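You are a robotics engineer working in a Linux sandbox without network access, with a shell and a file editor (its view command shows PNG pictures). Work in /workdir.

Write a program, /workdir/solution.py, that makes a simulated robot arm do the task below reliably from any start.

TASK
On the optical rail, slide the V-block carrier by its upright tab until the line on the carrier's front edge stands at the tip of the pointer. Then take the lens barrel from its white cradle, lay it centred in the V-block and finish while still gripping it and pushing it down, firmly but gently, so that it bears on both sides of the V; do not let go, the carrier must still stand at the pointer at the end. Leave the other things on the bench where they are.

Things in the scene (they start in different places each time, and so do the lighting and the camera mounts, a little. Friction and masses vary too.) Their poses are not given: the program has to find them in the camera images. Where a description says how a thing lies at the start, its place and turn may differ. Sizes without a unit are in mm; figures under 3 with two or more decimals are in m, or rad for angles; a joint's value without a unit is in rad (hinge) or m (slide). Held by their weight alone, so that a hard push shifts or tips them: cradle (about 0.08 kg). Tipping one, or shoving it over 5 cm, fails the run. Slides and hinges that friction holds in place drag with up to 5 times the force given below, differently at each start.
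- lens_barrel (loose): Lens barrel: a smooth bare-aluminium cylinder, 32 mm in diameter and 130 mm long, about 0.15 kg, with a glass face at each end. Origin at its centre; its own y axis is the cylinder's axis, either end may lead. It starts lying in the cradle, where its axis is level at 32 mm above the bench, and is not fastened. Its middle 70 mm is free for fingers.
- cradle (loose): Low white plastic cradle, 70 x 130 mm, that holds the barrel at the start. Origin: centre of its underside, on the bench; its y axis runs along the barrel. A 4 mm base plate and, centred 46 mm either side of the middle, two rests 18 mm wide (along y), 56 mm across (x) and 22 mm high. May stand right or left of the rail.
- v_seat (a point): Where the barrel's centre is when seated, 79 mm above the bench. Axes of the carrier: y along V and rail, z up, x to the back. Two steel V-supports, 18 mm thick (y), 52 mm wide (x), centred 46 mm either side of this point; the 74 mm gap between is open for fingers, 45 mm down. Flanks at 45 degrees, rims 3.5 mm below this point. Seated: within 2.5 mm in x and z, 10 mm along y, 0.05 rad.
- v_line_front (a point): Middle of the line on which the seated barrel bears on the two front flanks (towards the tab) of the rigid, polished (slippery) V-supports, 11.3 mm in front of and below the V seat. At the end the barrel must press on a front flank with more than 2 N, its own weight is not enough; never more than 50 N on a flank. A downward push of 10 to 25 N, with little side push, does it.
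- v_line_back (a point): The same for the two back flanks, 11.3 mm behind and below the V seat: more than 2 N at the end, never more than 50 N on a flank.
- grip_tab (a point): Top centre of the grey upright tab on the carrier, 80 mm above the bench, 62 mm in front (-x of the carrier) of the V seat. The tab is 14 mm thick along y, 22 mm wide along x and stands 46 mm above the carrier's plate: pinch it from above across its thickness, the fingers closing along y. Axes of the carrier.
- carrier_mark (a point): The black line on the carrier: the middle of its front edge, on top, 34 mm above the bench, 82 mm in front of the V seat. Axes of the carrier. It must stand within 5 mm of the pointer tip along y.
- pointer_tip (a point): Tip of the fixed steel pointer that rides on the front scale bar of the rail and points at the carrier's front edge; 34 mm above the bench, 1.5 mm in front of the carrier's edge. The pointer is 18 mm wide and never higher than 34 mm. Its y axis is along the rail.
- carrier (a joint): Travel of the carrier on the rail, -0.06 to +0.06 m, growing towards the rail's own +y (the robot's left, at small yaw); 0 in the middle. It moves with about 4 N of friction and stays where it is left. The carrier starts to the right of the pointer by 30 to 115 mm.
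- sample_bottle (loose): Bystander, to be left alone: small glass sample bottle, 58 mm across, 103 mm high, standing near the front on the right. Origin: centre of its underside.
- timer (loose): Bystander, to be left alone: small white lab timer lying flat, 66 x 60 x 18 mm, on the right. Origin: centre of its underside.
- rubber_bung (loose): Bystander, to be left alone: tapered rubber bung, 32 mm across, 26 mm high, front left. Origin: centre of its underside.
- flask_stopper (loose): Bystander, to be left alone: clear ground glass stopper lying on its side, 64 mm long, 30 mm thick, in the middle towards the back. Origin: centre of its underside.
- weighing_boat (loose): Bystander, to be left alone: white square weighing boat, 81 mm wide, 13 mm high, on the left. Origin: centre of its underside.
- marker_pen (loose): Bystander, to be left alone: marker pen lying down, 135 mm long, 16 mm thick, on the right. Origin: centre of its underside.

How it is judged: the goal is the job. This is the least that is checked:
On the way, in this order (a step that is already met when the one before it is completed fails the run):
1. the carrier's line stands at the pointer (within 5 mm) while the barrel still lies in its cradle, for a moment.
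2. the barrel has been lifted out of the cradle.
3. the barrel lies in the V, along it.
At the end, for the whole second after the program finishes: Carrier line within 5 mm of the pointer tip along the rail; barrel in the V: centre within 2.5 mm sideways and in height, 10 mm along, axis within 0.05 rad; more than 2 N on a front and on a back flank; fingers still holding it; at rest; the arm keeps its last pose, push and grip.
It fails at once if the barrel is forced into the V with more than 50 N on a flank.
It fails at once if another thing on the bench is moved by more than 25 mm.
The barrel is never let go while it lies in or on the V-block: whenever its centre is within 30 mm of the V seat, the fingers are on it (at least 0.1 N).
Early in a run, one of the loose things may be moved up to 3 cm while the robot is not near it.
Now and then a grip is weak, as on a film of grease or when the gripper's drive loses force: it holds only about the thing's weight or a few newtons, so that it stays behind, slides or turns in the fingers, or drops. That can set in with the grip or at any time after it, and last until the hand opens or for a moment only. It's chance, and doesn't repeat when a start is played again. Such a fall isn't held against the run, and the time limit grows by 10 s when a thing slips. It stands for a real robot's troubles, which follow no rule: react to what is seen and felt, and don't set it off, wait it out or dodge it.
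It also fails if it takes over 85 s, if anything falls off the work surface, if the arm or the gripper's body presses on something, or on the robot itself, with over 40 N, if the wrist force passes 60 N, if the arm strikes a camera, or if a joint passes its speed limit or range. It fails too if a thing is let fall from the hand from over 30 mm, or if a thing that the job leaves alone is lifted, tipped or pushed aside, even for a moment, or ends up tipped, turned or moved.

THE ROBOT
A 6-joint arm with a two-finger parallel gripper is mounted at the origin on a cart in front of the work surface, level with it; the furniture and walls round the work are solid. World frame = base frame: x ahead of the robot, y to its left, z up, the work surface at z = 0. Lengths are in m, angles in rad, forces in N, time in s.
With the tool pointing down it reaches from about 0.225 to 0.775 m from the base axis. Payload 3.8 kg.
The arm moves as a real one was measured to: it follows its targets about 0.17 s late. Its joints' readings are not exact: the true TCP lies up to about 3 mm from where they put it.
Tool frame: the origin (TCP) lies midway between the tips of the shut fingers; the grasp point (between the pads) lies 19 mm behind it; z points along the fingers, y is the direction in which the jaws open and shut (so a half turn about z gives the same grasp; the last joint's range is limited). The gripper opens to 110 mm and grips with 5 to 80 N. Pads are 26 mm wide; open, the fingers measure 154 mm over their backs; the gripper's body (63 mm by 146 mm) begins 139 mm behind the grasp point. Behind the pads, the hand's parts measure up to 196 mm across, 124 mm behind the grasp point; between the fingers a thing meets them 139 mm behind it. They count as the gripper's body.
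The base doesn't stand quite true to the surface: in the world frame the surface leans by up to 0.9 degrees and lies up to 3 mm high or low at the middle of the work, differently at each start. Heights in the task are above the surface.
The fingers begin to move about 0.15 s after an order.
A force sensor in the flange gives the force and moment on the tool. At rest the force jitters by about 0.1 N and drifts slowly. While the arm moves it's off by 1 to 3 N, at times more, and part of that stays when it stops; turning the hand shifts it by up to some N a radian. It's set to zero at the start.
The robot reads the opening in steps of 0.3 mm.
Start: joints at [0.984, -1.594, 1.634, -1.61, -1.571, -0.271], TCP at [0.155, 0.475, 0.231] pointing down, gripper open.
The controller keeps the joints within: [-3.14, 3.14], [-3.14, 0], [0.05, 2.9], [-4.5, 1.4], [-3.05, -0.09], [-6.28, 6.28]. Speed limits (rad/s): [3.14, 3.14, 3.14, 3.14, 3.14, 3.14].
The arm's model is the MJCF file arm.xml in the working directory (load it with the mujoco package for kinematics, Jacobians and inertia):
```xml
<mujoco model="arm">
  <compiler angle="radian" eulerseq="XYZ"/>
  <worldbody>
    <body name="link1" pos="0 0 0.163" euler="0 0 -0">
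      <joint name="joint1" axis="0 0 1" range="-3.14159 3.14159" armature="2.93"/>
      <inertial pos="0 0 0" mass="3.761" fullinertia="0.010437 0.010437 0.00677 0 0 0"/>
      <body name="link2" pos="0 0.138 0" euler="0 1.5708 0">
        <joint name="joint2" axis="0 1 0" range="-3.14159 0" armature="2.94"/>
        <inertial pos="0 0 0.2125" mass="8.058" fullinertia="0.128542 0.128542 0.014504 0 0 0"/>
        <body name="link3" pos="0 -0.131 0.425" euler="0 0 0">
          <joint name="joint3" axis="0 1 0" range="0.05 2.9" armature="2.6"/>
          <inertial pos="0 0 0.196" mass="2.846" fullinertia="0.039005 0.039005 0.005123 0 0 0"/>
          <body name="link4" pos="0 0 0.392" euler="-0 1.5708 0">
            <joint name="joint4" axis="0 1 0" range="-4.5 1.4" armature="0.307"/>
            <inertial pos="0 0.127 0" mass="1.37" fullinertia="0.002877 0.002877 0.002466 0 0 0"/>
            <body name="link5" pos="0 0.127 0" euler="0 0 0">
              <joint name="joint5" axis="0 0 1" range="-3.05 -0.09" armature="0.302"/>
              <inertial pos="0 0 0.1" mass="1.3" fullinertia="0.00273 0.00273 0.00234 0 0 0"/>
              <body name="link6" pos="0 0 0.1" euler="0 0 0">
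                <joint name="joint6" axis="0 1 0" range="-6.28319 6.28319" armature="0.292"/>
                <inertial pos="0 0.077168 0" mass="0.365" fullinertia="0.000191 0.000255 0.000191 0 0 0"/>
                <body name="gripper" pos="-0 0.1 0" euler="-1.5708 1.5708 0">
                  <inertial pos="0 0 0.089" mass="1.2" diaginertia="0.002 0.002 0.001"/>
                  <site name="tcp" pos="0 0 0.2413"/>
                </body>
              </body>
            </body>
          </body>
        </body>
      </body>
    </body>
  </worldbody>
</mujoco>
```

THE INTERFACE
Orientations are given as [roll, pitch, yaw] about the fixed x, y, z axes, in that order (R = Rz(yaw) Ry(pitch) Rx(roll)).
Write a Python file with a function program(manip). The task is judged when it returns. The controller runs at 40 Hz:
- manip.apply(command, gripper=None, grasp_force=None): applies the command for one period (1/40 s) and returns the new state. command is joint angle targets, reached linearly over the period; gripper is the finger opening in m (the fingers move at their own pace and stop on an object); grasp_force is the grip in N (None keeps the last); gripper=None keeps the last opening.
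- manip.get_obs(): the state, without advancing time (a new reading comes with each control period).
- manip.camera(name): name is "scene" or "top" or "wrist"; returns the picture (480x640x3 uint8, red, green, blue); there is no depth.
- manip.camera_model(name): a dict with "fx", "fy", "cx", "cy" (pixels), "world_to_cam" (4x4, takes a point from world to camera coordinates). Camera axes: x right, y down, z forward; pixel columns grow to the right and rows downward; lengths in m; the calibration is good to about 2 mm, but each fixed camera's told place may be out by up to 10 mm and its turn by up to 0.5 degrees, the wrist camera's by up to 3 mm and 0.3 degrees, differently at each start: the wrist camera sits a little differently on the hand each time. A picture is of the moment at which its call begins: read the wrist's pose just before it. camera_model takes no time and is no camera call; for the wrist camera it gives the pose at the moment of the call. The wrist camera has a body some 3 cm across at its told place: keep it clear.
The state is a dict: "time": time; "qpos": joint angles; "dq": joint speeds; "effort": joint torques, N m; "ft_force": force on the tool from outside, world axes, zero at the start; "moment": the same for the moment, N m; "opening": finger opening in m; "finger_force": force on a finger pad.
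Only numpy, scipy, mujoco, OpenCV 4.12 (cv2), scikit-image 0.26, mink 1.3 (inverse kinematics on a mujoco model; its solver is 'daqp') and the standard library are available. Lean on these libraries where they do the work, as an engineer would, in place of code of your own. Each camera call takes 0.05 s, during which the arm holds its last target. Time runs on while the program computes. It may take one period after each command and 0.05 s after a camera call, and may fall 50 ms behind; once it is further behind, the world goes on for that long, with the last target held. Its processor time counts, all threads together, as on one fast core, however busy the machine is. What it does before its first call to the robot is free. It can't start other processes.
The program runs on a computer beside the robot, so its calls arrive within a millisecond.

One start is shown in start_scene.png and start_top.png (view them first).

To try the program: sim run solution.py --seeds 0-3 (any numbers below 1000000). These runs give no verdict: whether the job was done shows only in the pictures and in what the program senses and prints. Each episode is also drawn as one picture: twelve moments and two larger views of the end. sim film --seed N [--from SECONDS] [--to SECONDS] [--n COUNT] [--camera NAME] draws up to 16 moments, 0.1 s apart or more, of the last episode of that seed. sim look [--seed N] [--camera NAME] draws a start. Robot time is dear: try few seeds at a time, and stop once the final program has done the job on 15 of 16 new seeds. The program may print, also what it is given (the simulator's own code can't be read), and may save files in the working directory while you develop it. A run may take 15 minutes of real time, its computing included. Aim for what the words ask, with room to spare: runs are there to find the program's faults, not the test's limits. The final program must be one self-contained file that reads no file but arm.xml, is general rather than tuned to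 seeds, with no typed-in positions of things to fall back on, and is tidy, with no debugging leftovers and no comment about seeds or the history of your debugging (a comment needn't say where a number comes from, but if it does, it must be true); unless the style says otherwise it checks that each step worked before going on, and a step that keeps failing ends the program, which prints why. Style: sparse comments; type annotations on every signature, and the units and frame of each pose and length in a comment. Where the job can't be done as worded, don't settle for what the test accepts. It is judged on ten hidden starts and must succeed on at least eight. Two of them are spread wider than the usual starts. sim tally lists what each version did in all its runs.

View /workdir/start_scene.png

View /workdir/start_top.png

```bash
cd /workdir; ls -la; cat arm.xml; sim --help; sim run --help; sim look --help; sim film --help; nproc
```

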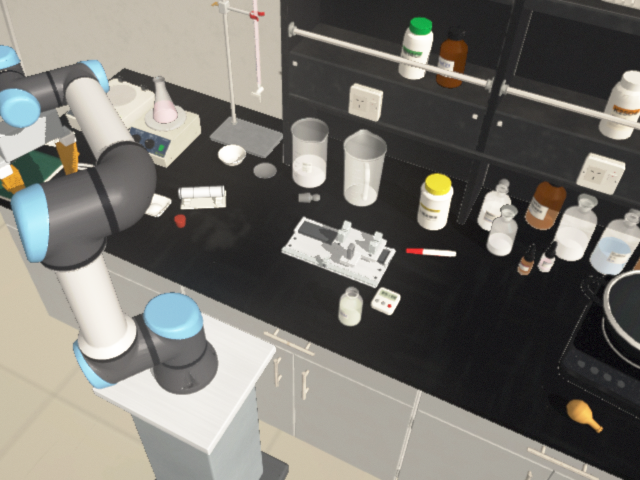

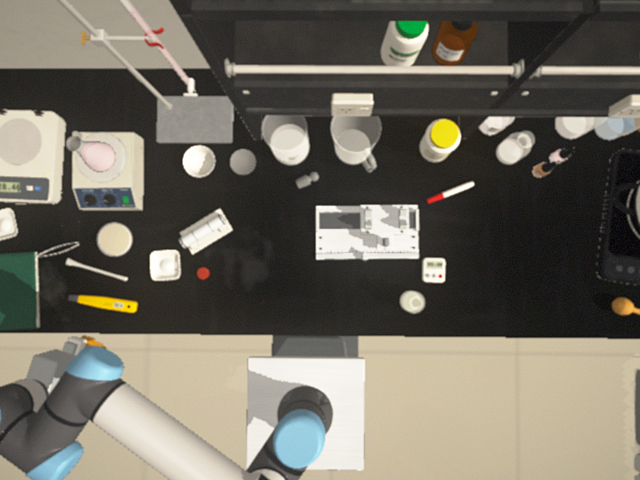

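```text
total 932
drwxr-xr-x  3 agent agent   4096 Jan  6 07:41 .
drwxr-xr-x 23 root  root    4096 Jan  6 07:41 ..
-rw-r--r--  1 agent agent   1907 Jan  1  1970 arm.xml
drwxr-xr-x  2 agent agent   4096 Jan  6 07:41 pics
-rw-r--r--  1 agent agent 450519 Jan  1  1970 start_scene.png
-rw-r--r--  1 agent agent 484123 Jan  1  1970 start_top.png
<mujoco model="arm">
  <compiler angle="radian" eulerseq="XYZ"/>
  <worldbody>
    <body name="link1" pos="0 0 0.163" euler="0 0 -0">
      <joint name="joint1" axis="0 0 1" range="-3.14159 3.14159" armature="2.93"/>
      <inertial pos="0 0 0" mass="3.761" fullinertia="0.010437 0.010437 0.00677 0 0 0"/>
      <body name="link2" pos="0 0.138 0" euler="0 1.5708 0">
        <joint name="joint2" axis="0 1 0" range="-3.14159 0" armature="2.94"/>
        <inertial pos="0 0 0.2125" mass="8.058" fullinertia="0.128542 0.128542 0.014504 0 0 0"/>
        <body name="link3" pos="0 -0.131 0.425" euler="0 0 0">
          <joint name="joint3" axis="0 1 0" range="0.05 2.9" armature="2.6"/>
          <inertial pos="0 0 0.196" mass="2.846" fullinertia="0.039005 0.039005 0.005123 0 0 0"/>
          <body name="link4" pos="0 0 0.392" euler="-0 1.5708 0">
            <joint name="joint4" axis="0 1 0" range="-4.5 1.4" armature="0.307"/>
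            <inertial pos="0 0.127 0" mass="1.37" fullinertia="0.002877 0.002877 0.002466 0 0 0"/>
            <body name="link5" pos="0 0.127 0" euler="0 0 0">
              <joint name="joint5" axis="0 0 1" range="-3.05 -0.09" armature="0.302"/>
              <inertial pos="0 0 0.1" mass="1.3" fullinertia="0.00273 0.00273 0.00234 0 0 0"/>
              <body name="link6" pos="0 0 0.1" euler="0 0 0">
                <joint name="joint6" axis="0 1 0" range="-6.28319 6.28319" armature="0.292"/>
                <inertial pos="0 0.077168 0" mass="0.365" fullinertia="0.000191 0.000255 0.000191 0 0 0"/>
                <body name="gripper" pos="-0 0.1 0" euler="-1.5708 1.5708 0">
                  <inertial pos="0 0 0.089" mass="1.2" diaginertia="0.002 0.002 0.001"/>
                  <site name="tcp" pos="0 0 0.2413"/>
                </body>
              </body>
            </body>
          </body>
        </body>
      </body>
    </body>
  </worldbody>
</mujoco>usage: sim [-h] {run,look,film,tally} ...

positional arguments:
  {run,look,film,tally}

options:
  -h, --help            show this help message and exit
usage: sim run [-h] [--seeds SEEDS] [--film] program

positional arguments:
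  program

options:
  -h, --help     show this help message and exit
  --seeds SEEDS
  --film
usage: sim look [-h] [--seed SEED] [--camera CAMERA]

options:
  -h, --help       show this help message and exit
  --seed SEED
  --camera CAMERA
usage: sim film [-h] [--seed SEED] [--from START] [--to STOP] [--n N]
                [--camera CAMERA]

options:
  -h, --help       show this help message and exit
  --seed SEED
  --from START
  --to STOP
  --n N
  --camera CAMERA
4
```

```bash
cd /workdir; for s in 1 2 3 4; do sim look --seed $s --camera top; done; sim look --seed 1 --camera wrist; sim look --seed 1; ls pics; sim tally
```

```text
picture: /workdir/pics/look_1.png
picture: /workdir/pics/look_2.png
picture: /workdir/pics/look_3.png
picture: /workdir/pics/look_4.png
picture: /workdir/pics/look_5.png
picture: /workdir/pics/look_6.png
look_1.png
look_2.png
look_3.png
look_4.png
look_5.png
look_6.png
no runs yet
```

```bash
cd /workdir; python3 -c "
import cv2,numpy as np
im=[cv2.imread(f'pics/look_{i}.png') for i in range(1,7)]
print([i.shape for i in im])
im=[cv2.resize(i,(640,480)) for i in im]
cv2.imwrite('m.png',np.vstack([np.hstack(im[0:2]),np.hstack(im[2:4]),np.hstack(im[4:6])]))"
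```

View /workdir/m.png

```text
[(480, 640, 3), (480, 640, 3), (480, 640, 3), (480, 640, 3), (480, 640, 3), (480, 640, 3)]
```

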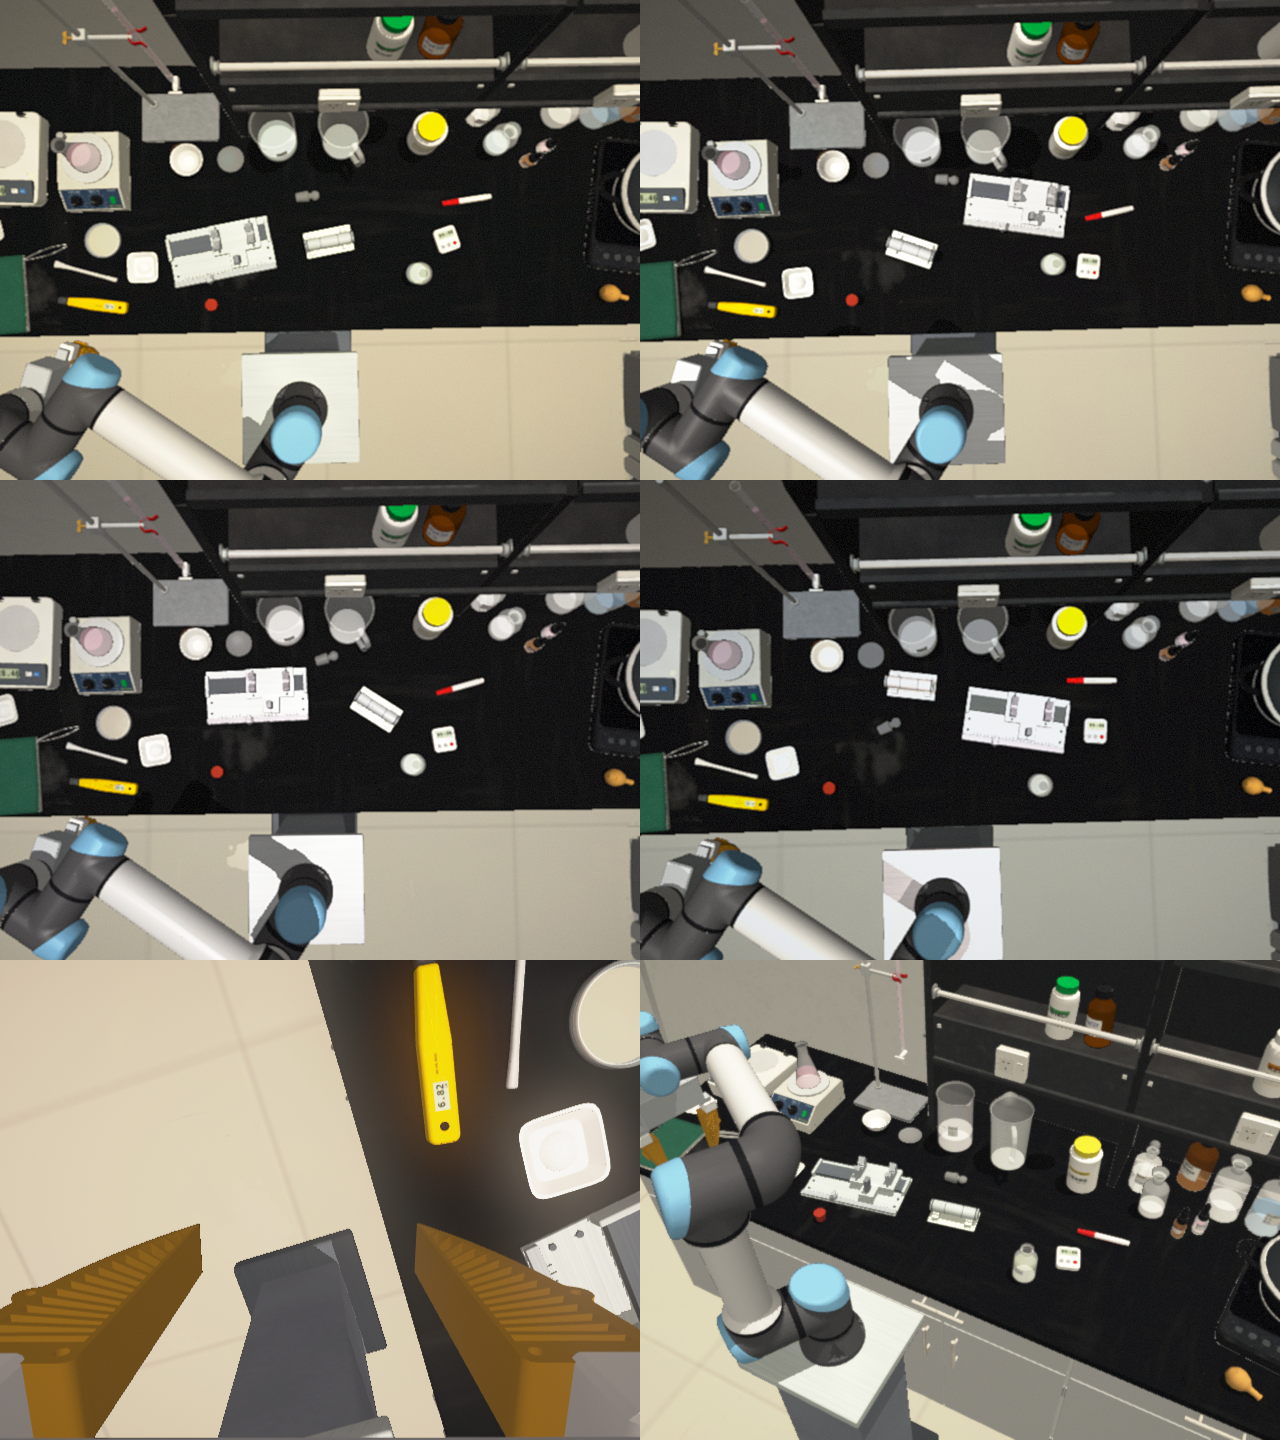

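```bash
cd /workdir; mkdir -p dev; cat > dev/p0.py <<'E'
import numpy as np, mujoco, pickle, cv2
def program(manip):
    m=mujoco.MjModel.from_xml_path('arm.xml'); d=mujoco.MjData(m)
    o=manip.get_obs(); print(o)
    d.qpos[:]=o['qpos']; mujoco.mj_kinematics(m,d)
    T=np.eye(4); T[:3,:3]=d.site_xmat[0].reshape(3,3); T[:3,3]=d.site_xpos[0]
    np.set_printoptions(precision=4,suppress=True)
    print(T)
    out={}
    for c in ['top','scene','wrist']:
        cm=manip.camera_model(c); print(c,cm); print(np.linalg.inv(cm['world_to_cam']))
        out[c]=(manip.camera(c),cm)
    print(np.linalg.inv(T)@np.linalg.inv(cm['world_to_cam']))
    pickle.dump(out,open('dev/start_%d.pkl'%(int(out['top'][0].sum())%100000),'wb'))
E
sim run dev/p0.py --seeds 1; ls dev
```

```text
seed 1: ran (1.45 s)
  peaks (forces smoothed over 0.04 s; joint_speed as a share of its limit): {'wrist_N': 0.02, 'joint_speed': 0.0}
  printed:
    {'time': 0.0, 'qpos': array([ 0.9837  , -1.594296,  1.6338  , -1.610304, -1.5708  , -0.271296]), 'dq': array([-0.00050488,  0.00079513, -0.00278059, -0.00064586,  0.0038873 ,
            0.00280589]), 'effort': array([-3.62325846e-01, -2.30259881e+01, -2.45830750e+01, -2.82871187e+00,
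           -1.48750783e-02,  3.68022515e-03]), 'ft_force': array([0., 0., 0.]), 'moment': array([0.00571061, 0.00380685, 0.00215182]), 'finger_force': 0.0, 'opening': 0.110446}
    [[-0.3106 -0.9505 -0.      0.1553]
     [-0.9505  0.3106 -0.      0.4753]
     [ 0.      0.     -1.      0.2311]
     [ 0.      0.      0.      1.    ]]
    top {'fx': 502.14203514176575, 'fy': 502.14203514176575, 'cx': 327.98196792824933, 'cy': 244.80609296624772, 'world_to_cam': array([[-0.0191, -0.9998,  0.0044, -0.0642],
           [-0.9997,  0.019 , -0.0167,  0.4403],
           [ 0.0166, -0.0048, -0.9999,  1.3764],
           [ 0.    ,  0.    ,  0.    ,  1.    ]])}
    [[-0.0191 -0.9997  0.0166  0.416 ]
     [-0.9998  0.019  -0.0048 -0.0661]
     [ 0.0044 -0.0167 -0.9999  1.3838]
     [ 0.      0.      0.      1.    ]]
    scene {'fx': 641.2345973041639, 'fy': 641.2345973041639, 'cx': 310.28249115340645, 'cy': 230.2916204641508, 'world_to_cam': array([[ 0.4517, -0.8921, -0.0101, -0.2719],
           [-0.6527, -0.3227, -0.6855,  0.3468],
           [ 0.6083,  0.3162, -0.728 ,  1.4838],
           [ 0.    ,  0.    ,  0.    ,  1.    ]])}
    [[ 0.4517 -0.6527  0.6083 -0.5534]
     [-0.8921 -0.3227  0.3162 -0.5998]
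     [-0.0101 -0.6855 -0.728   1.3152]
     [ 0.      0.      0.      1.    ]]
    wrist {'fx': 451.06635477016, 'fy': 451.06635477016, 'cx': 317.52407575943886, 'cy': 240.17363394012483, 'world_to_cam': array([[ 0.9504, -0.3109,  0.0005, -0.0031],
           [-0.3031, -0.9261,  0.2245,  0.4582],
           [-0.0694, -0.2135, -0.9745,  0.5687],
           [ 0.    ,  0.    ,  0.    ,  1.    ]])}
    [[ 0.9504 -0.3031 -0.0694  0.1813]
     [-0.3109 -0.9261 -0.2135  0.5448]
     [ 0.0005  0.2245 -0.9745  0.4514]
     [ 0.      0.      0.      1.    ]]
    [[ 0.0004  0.9745  0.2245 -0.0742]
     [-1.      0.0005 -0.0004 -0.0031]
     [-0.0005 -0.2245  0.9745 -0.2203]
     [ 0.      0.      0.      1.    ]]
1 run
p0.py
start_25076.pkl
```

```bash
cd /workdir; cat > dev/base.py <<'E'
import cv2, mink, mujoco, pickle
import numpy as np
from scipy.spatial.transform import Rotation, Slerp
DT=1/40
def pose(p,yaw):
    T=np.eye(4); T[:3,:3]=Rotation.from_euler('xyz',[np.pi,0,yaw]).as_matrix(); T[:3,3]=p; return T
class Arm:
    def __init__(s,manip):
        s.manip=manip; s.model=mujoco.MjModel.from_xml_path('arm.xml'); s.cfg=mink.Configuration(s.model)
        s.task=mink.FrameTask('tcp','site',1.0,1.0); s.obs=manip.get_obs(); s.q=s.obs['qpos'].copy(); s.T=s.fk(s.q)
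    def fk(s,q):
        s.cfg.update(q); return s.cfg.get_transform_frame_to_world('tcp','site').as_matrix()
    def step(s,T,**k):
        s.cfg.update(s.q); s.task.set_target(mink.SE3.from_matrix(T))
        for _ in range(2): s.cfg.integrate_inplace(mink.solve_ik(s.cfg,[s.task],1.0,'daqp',damping=1e-6),1.0)
        s.q=s.cfg.q.copy(); s.T=T; s.obs=s.manip.apply(s.q,**k)
    def move(s,T,v=0.3,w=1.2,**k):
        A=s.T.copy(); r=Rotation.from_matrix(T[:3,:3]@A[:3,:3].T).as_rotvec()
        n=int(max(np.linalg.norm(T[:3,3]-A[:3,3])/v,np.linalg.norm(r)/w,0.4)*1.5/DT)
        for i in range(1,n+1):
            u=i/n; u=u*u*(3-2*u); B=np.eye(4); B[:3,:3]=Rotation.from_rotvec(r*u).as_matrix()@A[:3,:3]; B[:3,3]=A[:3,3]+u*(T[:3,3]-A[:3,3]); s.step(B,**k)
    def wait(s,t,**k):
        for _ in range(int(t/DT)): s.obs=s.manip.apply(s.q,**k)
    def snap(s,name='wrist'):
        cm=s.manip.camera_model(name); o=s.manip.get_obs(); return dict(img=s.manip.camera(name),cm=cm,q=o['qpos'],T=s.fk(o['qpos']),Tc=s.T.copy(),obs=o)
def rectify(img,cm,z,x0,x1,y0,y1,res):
    X,Y=np.meshgrid(np.arange(x0,x1,res),np.arange(y0,y1,res),indexing='ij')
    P=np.stack([X,Y,np.full_like(X,z)],-1)@cm['world_to_cam'][:3,:3].T+cm['world_to_cam'][:3,3]
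    return cv2.remap(img,(cm['fx']*P[...,0]/P[...,2]+cm['cx']).astype('f4'),(cm['fy']*P[...,1]/P[...,2]+cm['cy']).astype('f4'),cv2.INTER_LINEAR)
def find_box(g,w,l,res,x0,y0):
    best=(-1e9,)
    n=int(np.hypot(w,l)/2/res)+6; X,Y=np.meshgrid(*[np.arange(-n,n+1)*res]*2,indexing='ij')
    for a in np.radians(np.arange(-60,61,3)):
        u=X*np.cos(a)+Y*np.sin(a); v=-X*np.sin(a)+Y*np.cos(a); d=np.maximum(abs(u)-w/2,abs(v)-l/2)
        i=d<0; o=(d>0.002)&(d<0.016); k=(i/i.sum()-o/o.sum()).astype('f4')
        r=cv2.filter2D(g,-1,k,borderType=cv2.BORDER_REPLICATE); j=np.unravel_index(r.argmax(),r.shape)
        if r[j]>best[0]: best=(r[j],x0+j[0]*res,y0+j[1]*res,a)
    return best
E
cat > dev/p1.py <<'E'
def program(manip):
    a=Arm(manip); out={'top':a.snap('top'),'scene':a.snap('scene')}
    g=rectify(out['top']['img'],out['top']['cm'],0.02,0.25,0.70,-0.45,0.45,0.004).min(-1).astype('f4'); g=np.clip((g-30)/60,0,1)
    r=find_box(g,0.145,0.28,0.004,0.25,-0.45); print(r)
    X,Y=np.meshgrid(np.arange(0.25,0.70,0.004),np.arange(-.45,.45,0.004),indexing='ij')
    g[np.hypot(X-r[1],Y-r[2])<0.13]=0
    c=find_box(g,0.07,0.13,0.004,0.25,-0.45); print(c)
    out['r']=r; out['c']=c; out['w']=[]
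    def at(o,dx,dy,z,dyaw):
        R=Rotation.from_euler('z',o[3]).as_matrix()
        a.move(pose(np.array([o[1],o[2],0])+R@[dx,dy,z],o[3]+dyaw)); a.wait(0.6); out['w'].append(a.snap()); print(a.obs['time'],a.obs['qpos'].round(2),a.obs['ft_force'].round(1),(out['w'][-1]['T'][:3,3]-a.T[:3,3])*1000)
    at(r,0,0,0.22,-1.57)
    at(r,0,0,0.13,-1.57)
    at(r,0,0,0.13,0)
    at(r,-0.04,0,0.13,0)
    at(r,0,0,0.13,1.57)
    at(r,0,0,0.13,0)
    at(r,0,0,0.16,-1.57)
    at(r,-0.04,0,0.13,-3.14)
    at(r,0,0,0.2,-1.57)
    at(c,0,0,0.2,-1.57)
    at(c,0,0,0.1,-1.57)
    at(c,0,0,0.1,0)
    pickle.dump(out,open('dev/ex_%d.pkl'%(int(r[1]*1000)),'wb'))
E
cat dev/base.py dev/p1.py > dev/run.py; sim run dev/run.py --seeds 1; ls dev
```

```text
seed 1: ran (27.77 s, 0.12 s of it while the program computed)
  peaks (forces smoothed over 0.04 s; joint_speed as a share of its limit): {'wrist_N': 1.48, 'joint_speed': 0.38}
  printed:
    (np.float32(0.8972526), np.float64(0.426), np.float64(0.21800000000000003), np.float64(0.20943951023931956))
    (np.float32(0.9195109), np.float64(0.45), np.float64(-0.07400000000000001), np.float64(0.15707963267948966))
    2.6417 [ 0.19 -1.65  1.71 -1.64 -1.57 -1.59] [ 1.7  3.5 -0.2] [-0.00481996  0.00361534 -0.00177924]
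    3.8667 [ 0.19 -1.61  1.91 -1.87 -1.57 -1.59] [ 2.4  3.3 -0.4] [-0.00341239  0.00244197  0.01627888]
    6.4417 [ 0.19 -1.61  1.91 -1.87 -1.57 -3.16] [-1.6 10.6  0.3] [-0.00344647 -0.00261782 -0.00600078]
    7.6667 [ 0.19 -1.7   2.   -1.86 -1.57 -3.16] [-1.1 10.1  0.2] [0.01696513 0.00571717 0.00648602]
    10.2417 [ 0.19 -1.61  1.91 -1.87 -1.57 -4.73] [-9.5  7.1  0.1] [-0.01517829  0.0058384  -0.00737965]
    12.8167 [ 0.19 -1.61  1.91 -1.87 -1.57 -3.16] [-1.5 10.4  0.7] [-0.00785013  0.00070901 -0.00168804]
    15.3917 [ 0.19 -1.63  1.85 -1.79 -1.57 -1.59] [ 1.7  2.4 -0.5] [-0.00044006 -0.00115898  0.00208857]
    17.9667 [ 0.19 -1.7   2.   -1.86 -1.57 -0.02] [-5.2  0.1  0.3] [0.00627246 0.00549501 0.00010691]
    20.5417 [ 0.19 -1.64  1.76 -1.69 -1.57 -1.59] [ 1.7  2.7 -0.7] [ 0.00018094 -0.00665283 -0.00951697]
    22.6167 [-0.46 -1.7   1.81 -1.68 -1.57 -2.19] [2.  2.9 0.3] [ 0.00539163  0.01211502 -0.00160329]
    23.8417 [-0.46 -1.64  2.02 -1.95 -1.57 -2.19] [2.1 2.5 0.3] [-0.00520812  0.01027342  0.01788829]
    26.4167 [-0.46 -1.64  2.02 -1.95 -1.57 -3.76] [-0.8  9.9  0.1] [-0.00529769 -0.01201152 -0.00644045]
seed 1 drawn, picture: /workdir/pics/film_2_1.png
1 run
base.py
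ex_426.pkl
p0.py
p1.py
run.py
start_25076.pkl
```

```bash
cd /workdir; python3 -c "
import cv2,numpy as np,pickle
o=pickle.load(open('dev/ex_426.pkl','rb'))
im=[w['img'][...,::-1] for w in o['w']]
cv2.imwrite('m.png',np.vstack([np.hstack(im[0:2]),np.hstack(im[2:4]),np.hstack([im[4],im[7]])]))
cv2.imwrite('m2.png',np.vstack([np.hstack(im[8:10]),np.hstack(im[10:12])]))"
```

View /workdir/m.png

View /workdir/m2.png

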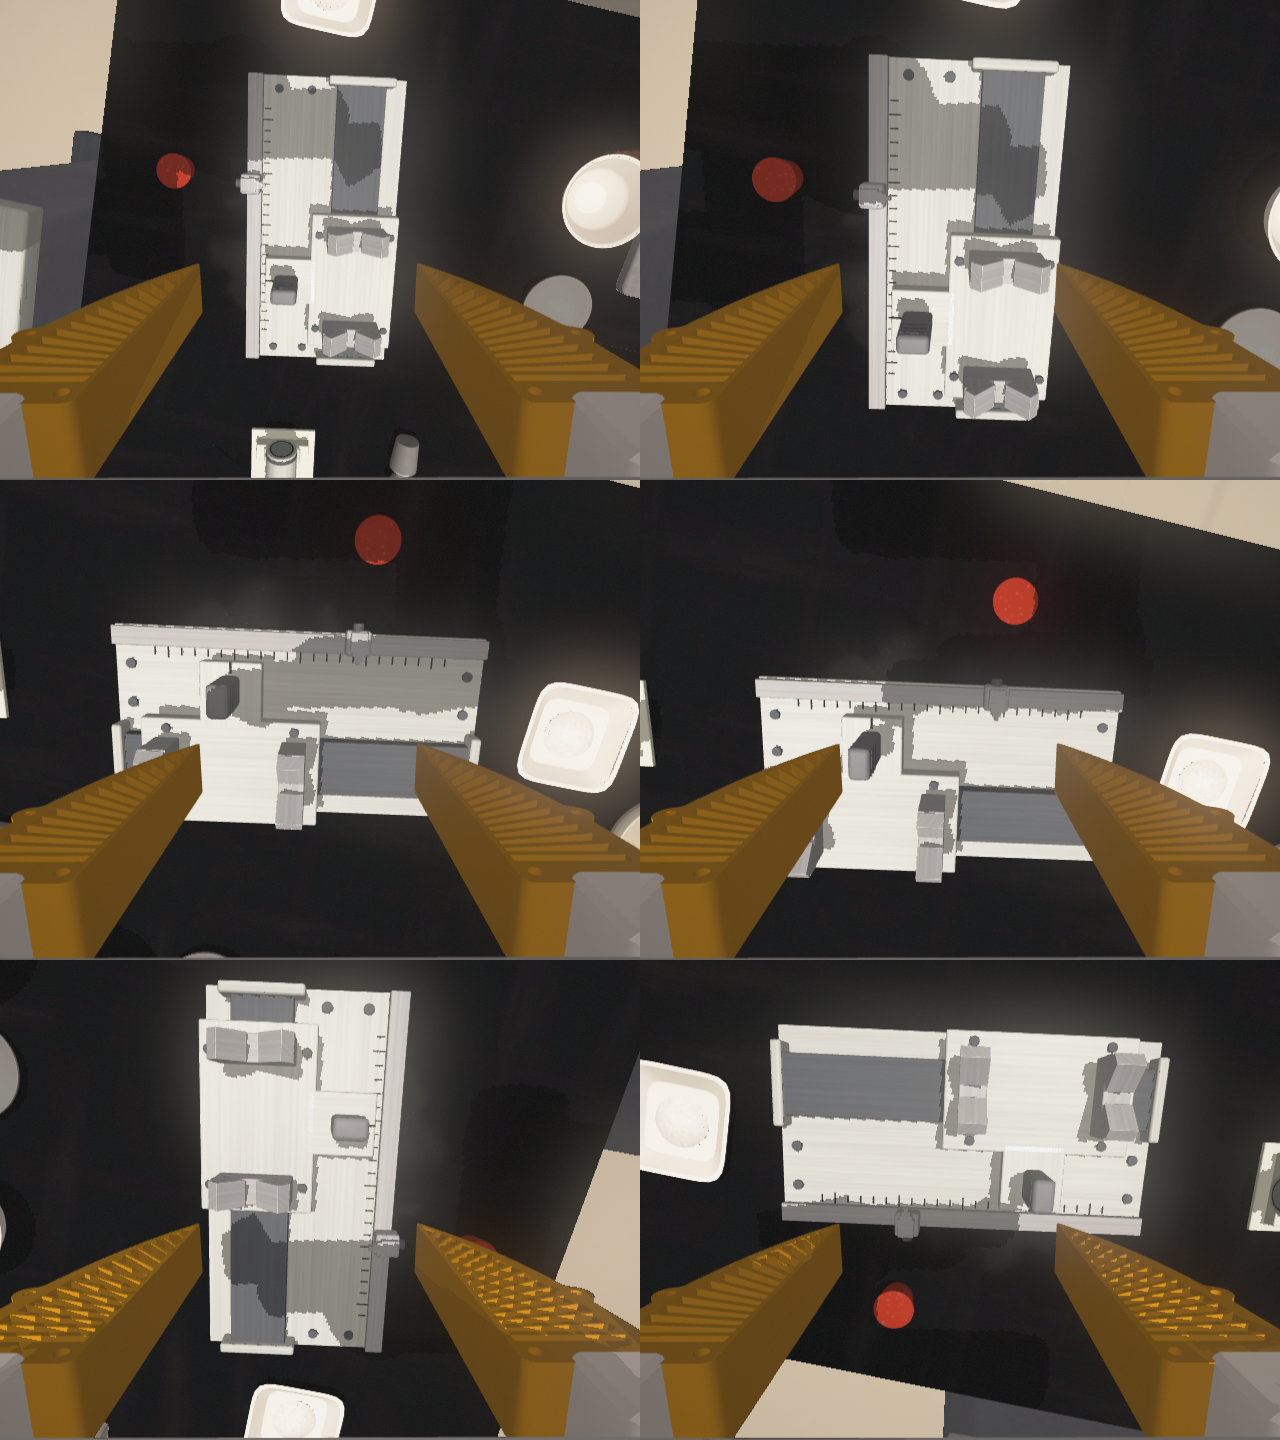

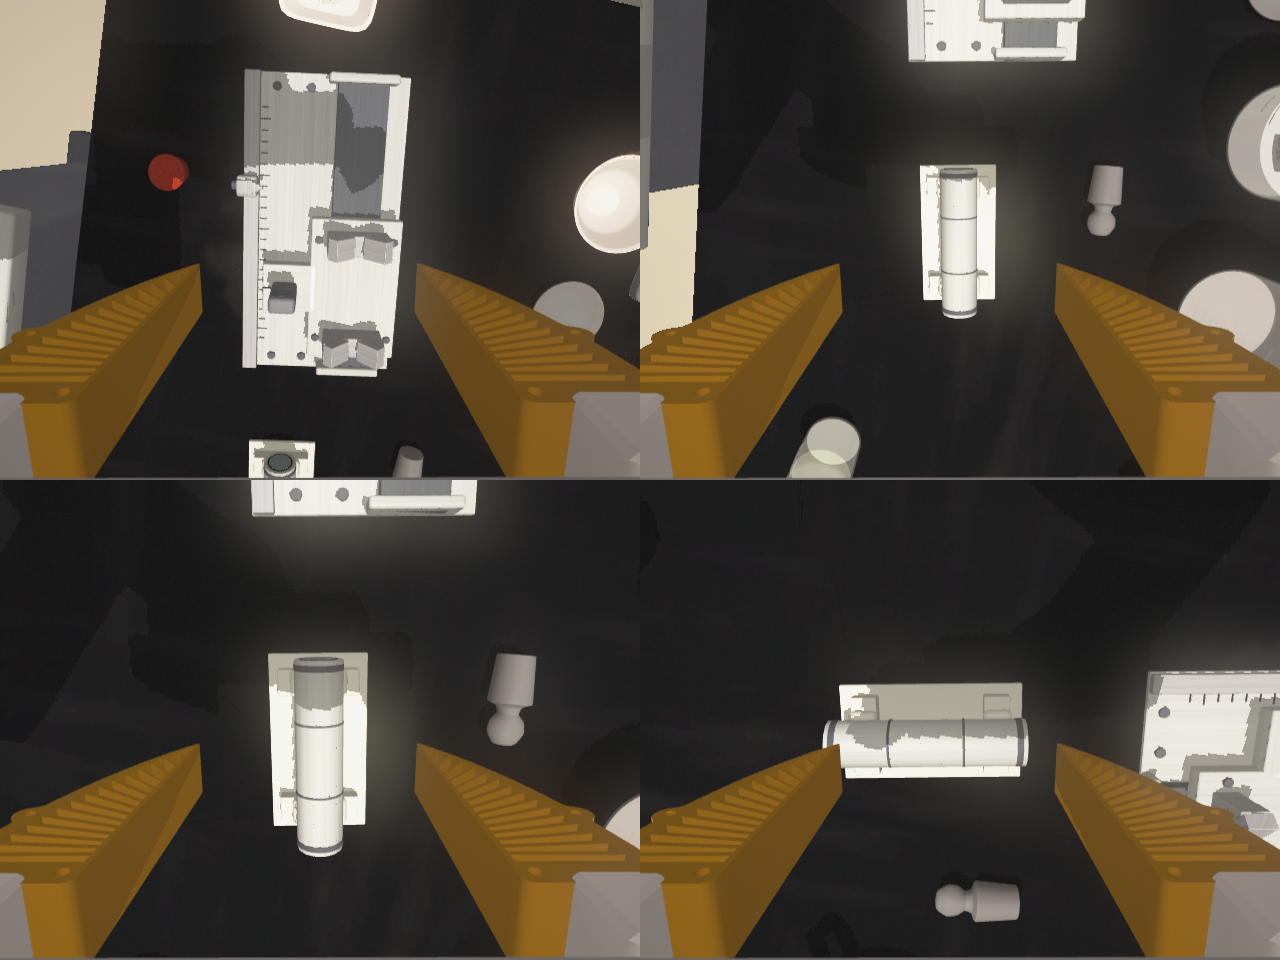

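```bash
cd /workdir; python3 -c "
import cv2,numpy as np,pickle
o=pickle.load(open('dev/ex_426.pkl','rb'))
im=[w['img'][...,::-1] for w in o['w']]
z=lambda i,x,y: cv2.resize(im[i][y:y+240,x:x+420],None,fx=3,fy=3,interpolation=cv2.INTER_CUBIC)
cv2.imwrite('m.png',np.vstack([z(2,90,125),z(7,120,50)]))"
```

View /workdir/m.png

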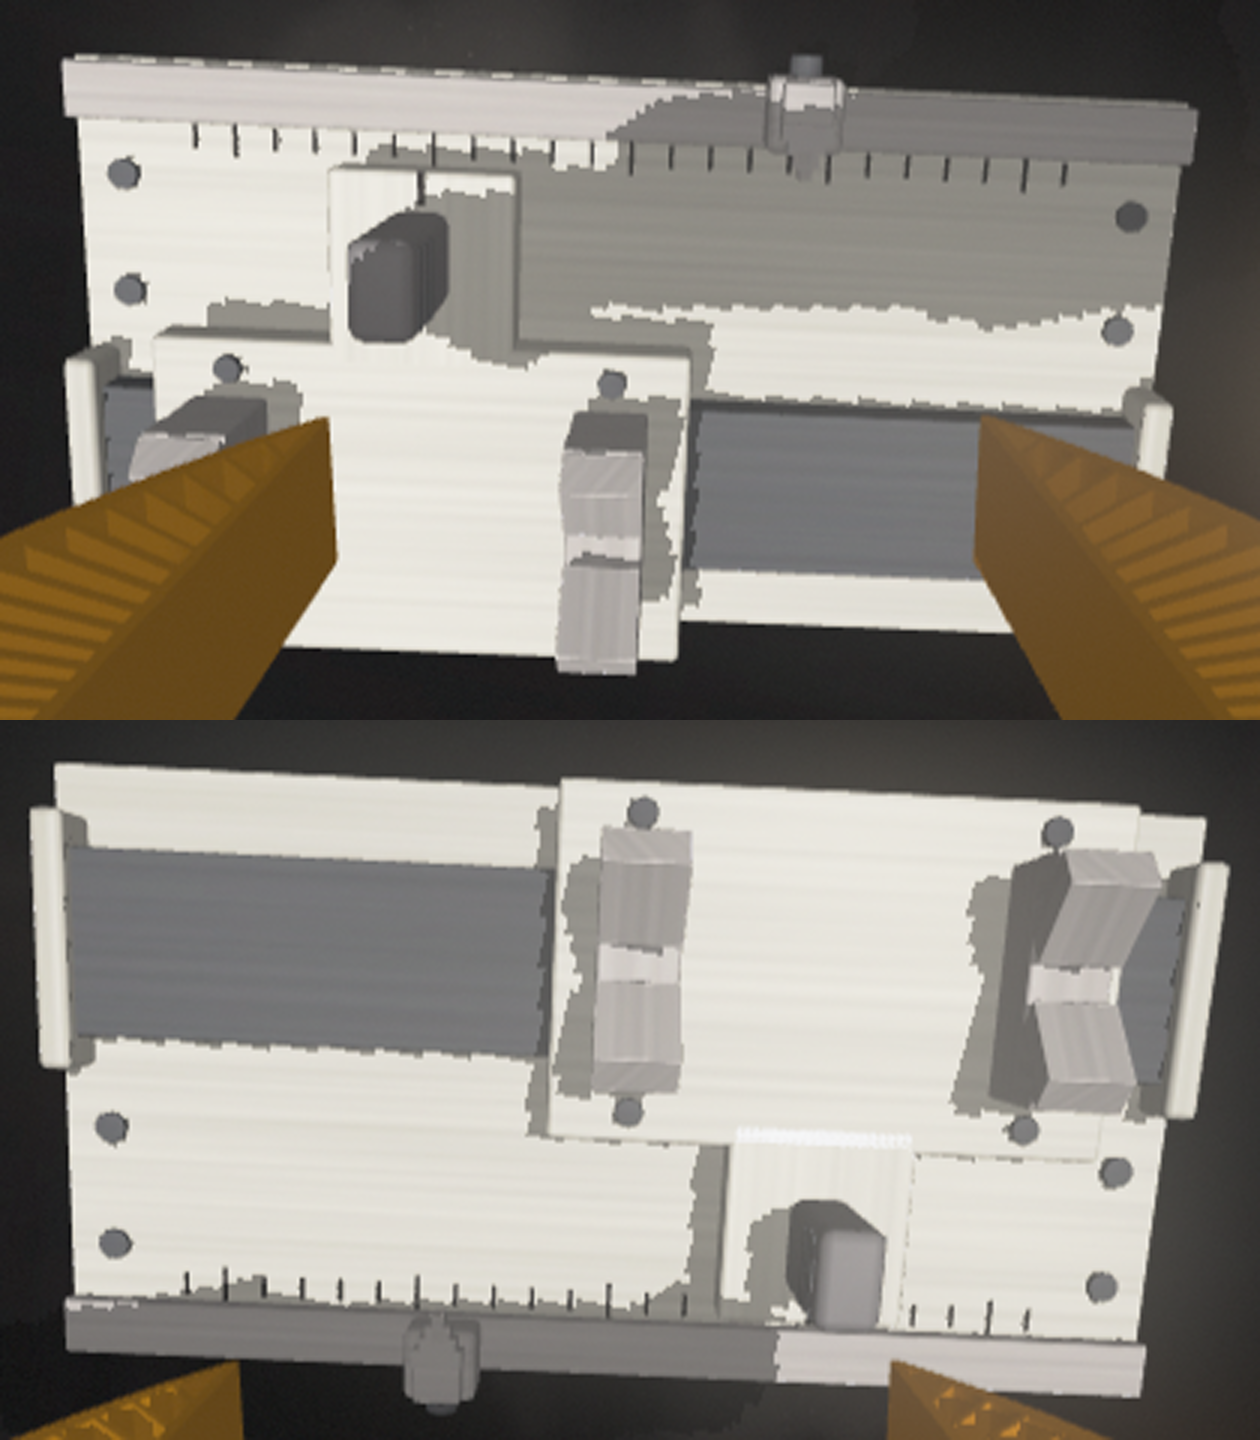

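```bash
cd /workdir; cat > dev/tri.py <<'E'
import cv2,numpy as np,pickle
from scipy.optimize import least_squares
from scipy.spatial.transform import Rotation as Ro
np.set_printoptions(precision=2,suppress=True,linewidth=150)
o=pickle.load(open('dev/ex_426.pkl','rb')); W=o['w']
def proj(w,P,c=np.zeros(6)):
    cm=w['cm']; p=P@cm['world_to_cam'][:3,:3].T+cm['world_to_cam'][:3,3]
    p=Ro.from_rotvec(c[3:]).apply(p)+c[:3]
    return p[...,:2]/p[...,2:]*cm['fx']+[cm['cx'],cm['cy']]
def back(w,uv,z):
    cm=w['cm']; C=np.linalg.inv(cm['world_to_cam']); d=C[:3,:3]@[(uv[0]-cm['cx'])/cm['fx'],(uv[1]-cm['cy'])/cm['fy'],1]
    return C[:3,3]+d*(z-C[2,3])/d[2]
z7=lambda x,y:(120+(x-1)/3,50+(y-720-1)/3)
pts=[(z7(111,1127),.01),(z7(115,1243),.01),(z7(1115,1172),.01),(z7(1101,1287),.01),(z7(642,812),.035),(z7(627,1111),.035),(z7(1058,832),.035),(z7(1023,1130),.035)]
P=np.array([back(W[7],*p) for p in pts])
def refine(w,uv):
    g=w['img'].astype('f4').mean(-1); x,y=np.round(uv).astype(int)
    if not(14<x<626 and 14<y<466): return
    s=g[y-12:y+13,x-12:x+13]; b=cv2.GaussianBlur(np.log(s),(0,0),2.5)-cv2.GaussianBlur(np.log(s),(0,0),5); j=np.unravel_index(b[6:-6,6:-6].argmin(),(13,13)); j=(j[0]+6,j[1]+6)
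    m=(abs(s-s[j])<18).astype('u1'); n,l,st,ce=cv2.connectedComponentsWithStats(m,connectivity=4); k=l[j]
    if 30<st[k,4]<130 and abs(st[k,2]-st[k,3])<=2 and st[k,4]>0.62*st[k,2]*st[k,3]: return ce[k]+[x-12,y-12]
c=np.zeros(6)
for it in range(3):
    obs=[(i,k,r) for i in range(9) for k in range(8) for r in [refine(W[i],proj(W[i],P[k],c))] if r is not None]
    f=lambda x:np.concatenate([proj(W[i],x[6:].reshape(-1,3)[k],x[:6])-r for i,k,r in obs]+[x[:3]/0.003*.3,x[3:6]/0.004*.3])
    s=least_squares(f,np.r_[c,P.ravel()],loss='soft_l1',f_scale=.5,x_scale=1e-3); c=s.x[:6]; P=s.x[6:].reshape(-1,3)
    print(len(obs),np.bincount([k for _,k,_ in obs]),np.median(abs(s.fun)),c*1000)
print(P*1000)
ey=P[0]+P[1]-P[2]-P[3]; ey/=np.linalg.norm(ey); ex=np.cross(ey,[0,0,1]); ex/=np.linalg.norm(ex); ez=np.cross(ex,ey); R=np.c_[ex,ey,ez]
O=P[4:].mean(0); print(R,O); print((P-O)@R*1000)
pickle.dump((c,P,R,O),open('dev/tri.pkl','wb'))
for w in W[:1]:
    T=w['T']
    for x in(-.013,.013):
        for y in(-.055,.055): print(x,y,proj(w,T[:3,:3]@[x,y,0]+T[:3,3],c),proj(w,T[:3,:3]@[x,y,0]+T[:3,3]))
    print(w['cm'],w['obs']['opening'])
E
python3 dev/tri.py
```

```text
38 [6 9 6 6 1 5 0 5] 0.11498089266522271 [-0.58  0.47  0.11 -2.41 -3.69 15.41]
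38 [6 9 6 6 1 5 0 5] 0.10384086987517094 [-0.56  0.49  0.11 -2.37 -3.7  15.04]
38 [6 9 6 6 1 5 0 5] 0.10384087074675108 [-0.56  0.49  0.11 -2.37 -3.7  15.04]
[[ 399.26  332.      8.79]
 [ 369.78  327.03    7.73]
 [ 445.04   81.83    9.34]
 [ 415.69   76.3     9.24]
 [ 598.4   212.95 -787.62]
 [ 434.97  207.52   36.87]
 [1682.48 -527.34  996.22]
 [ 451.16  117.64   38.15]]
[[ 0.98 -0.18 -0.  ]
 [ 0.18  0.98  0.  ]
 [-0.   -0.    1.  ]] [0.79 0.   0.07]
[[-326.78  394.84  -60.52]
 [-356.68  395.27  -61.58]
 [-326.8   140.52  -61.  ]
 [-356.66  140.36  -61.1 ]
 [-152.34  245.09 -857.54]
 [-314.07  265.85  -32.97]
 [ 780.75 -685.47  922.56]
 [-314.33  174.52  -32.05]]
-0.013 -0.055 [416.55 263.81] [419.77 260.28]
-0.013 0.055 [199.37 260.69] [202.51 260.39]
0.013 -0.055 [413.35 312.  ] [417.24 308.57]
0.013 0.055 [201.52 309.05] [205.4  308.68]
{'fx': 451.06635477016, 'fy': 451.06635477016, 'cx': 317.52407575943886, 'cy': 240.17363394012483, 'world_to_cam': array([[ 0.98,  0.21,  0.  , -0.47],
       [ 0.2 , -0.95,  0.22,  0.09],
       [ 0.05, -0.22, -0.97,  0.47],
       [ 0.  ,  0.  ,  0.  ,  1.  ]])} 0.110446
```

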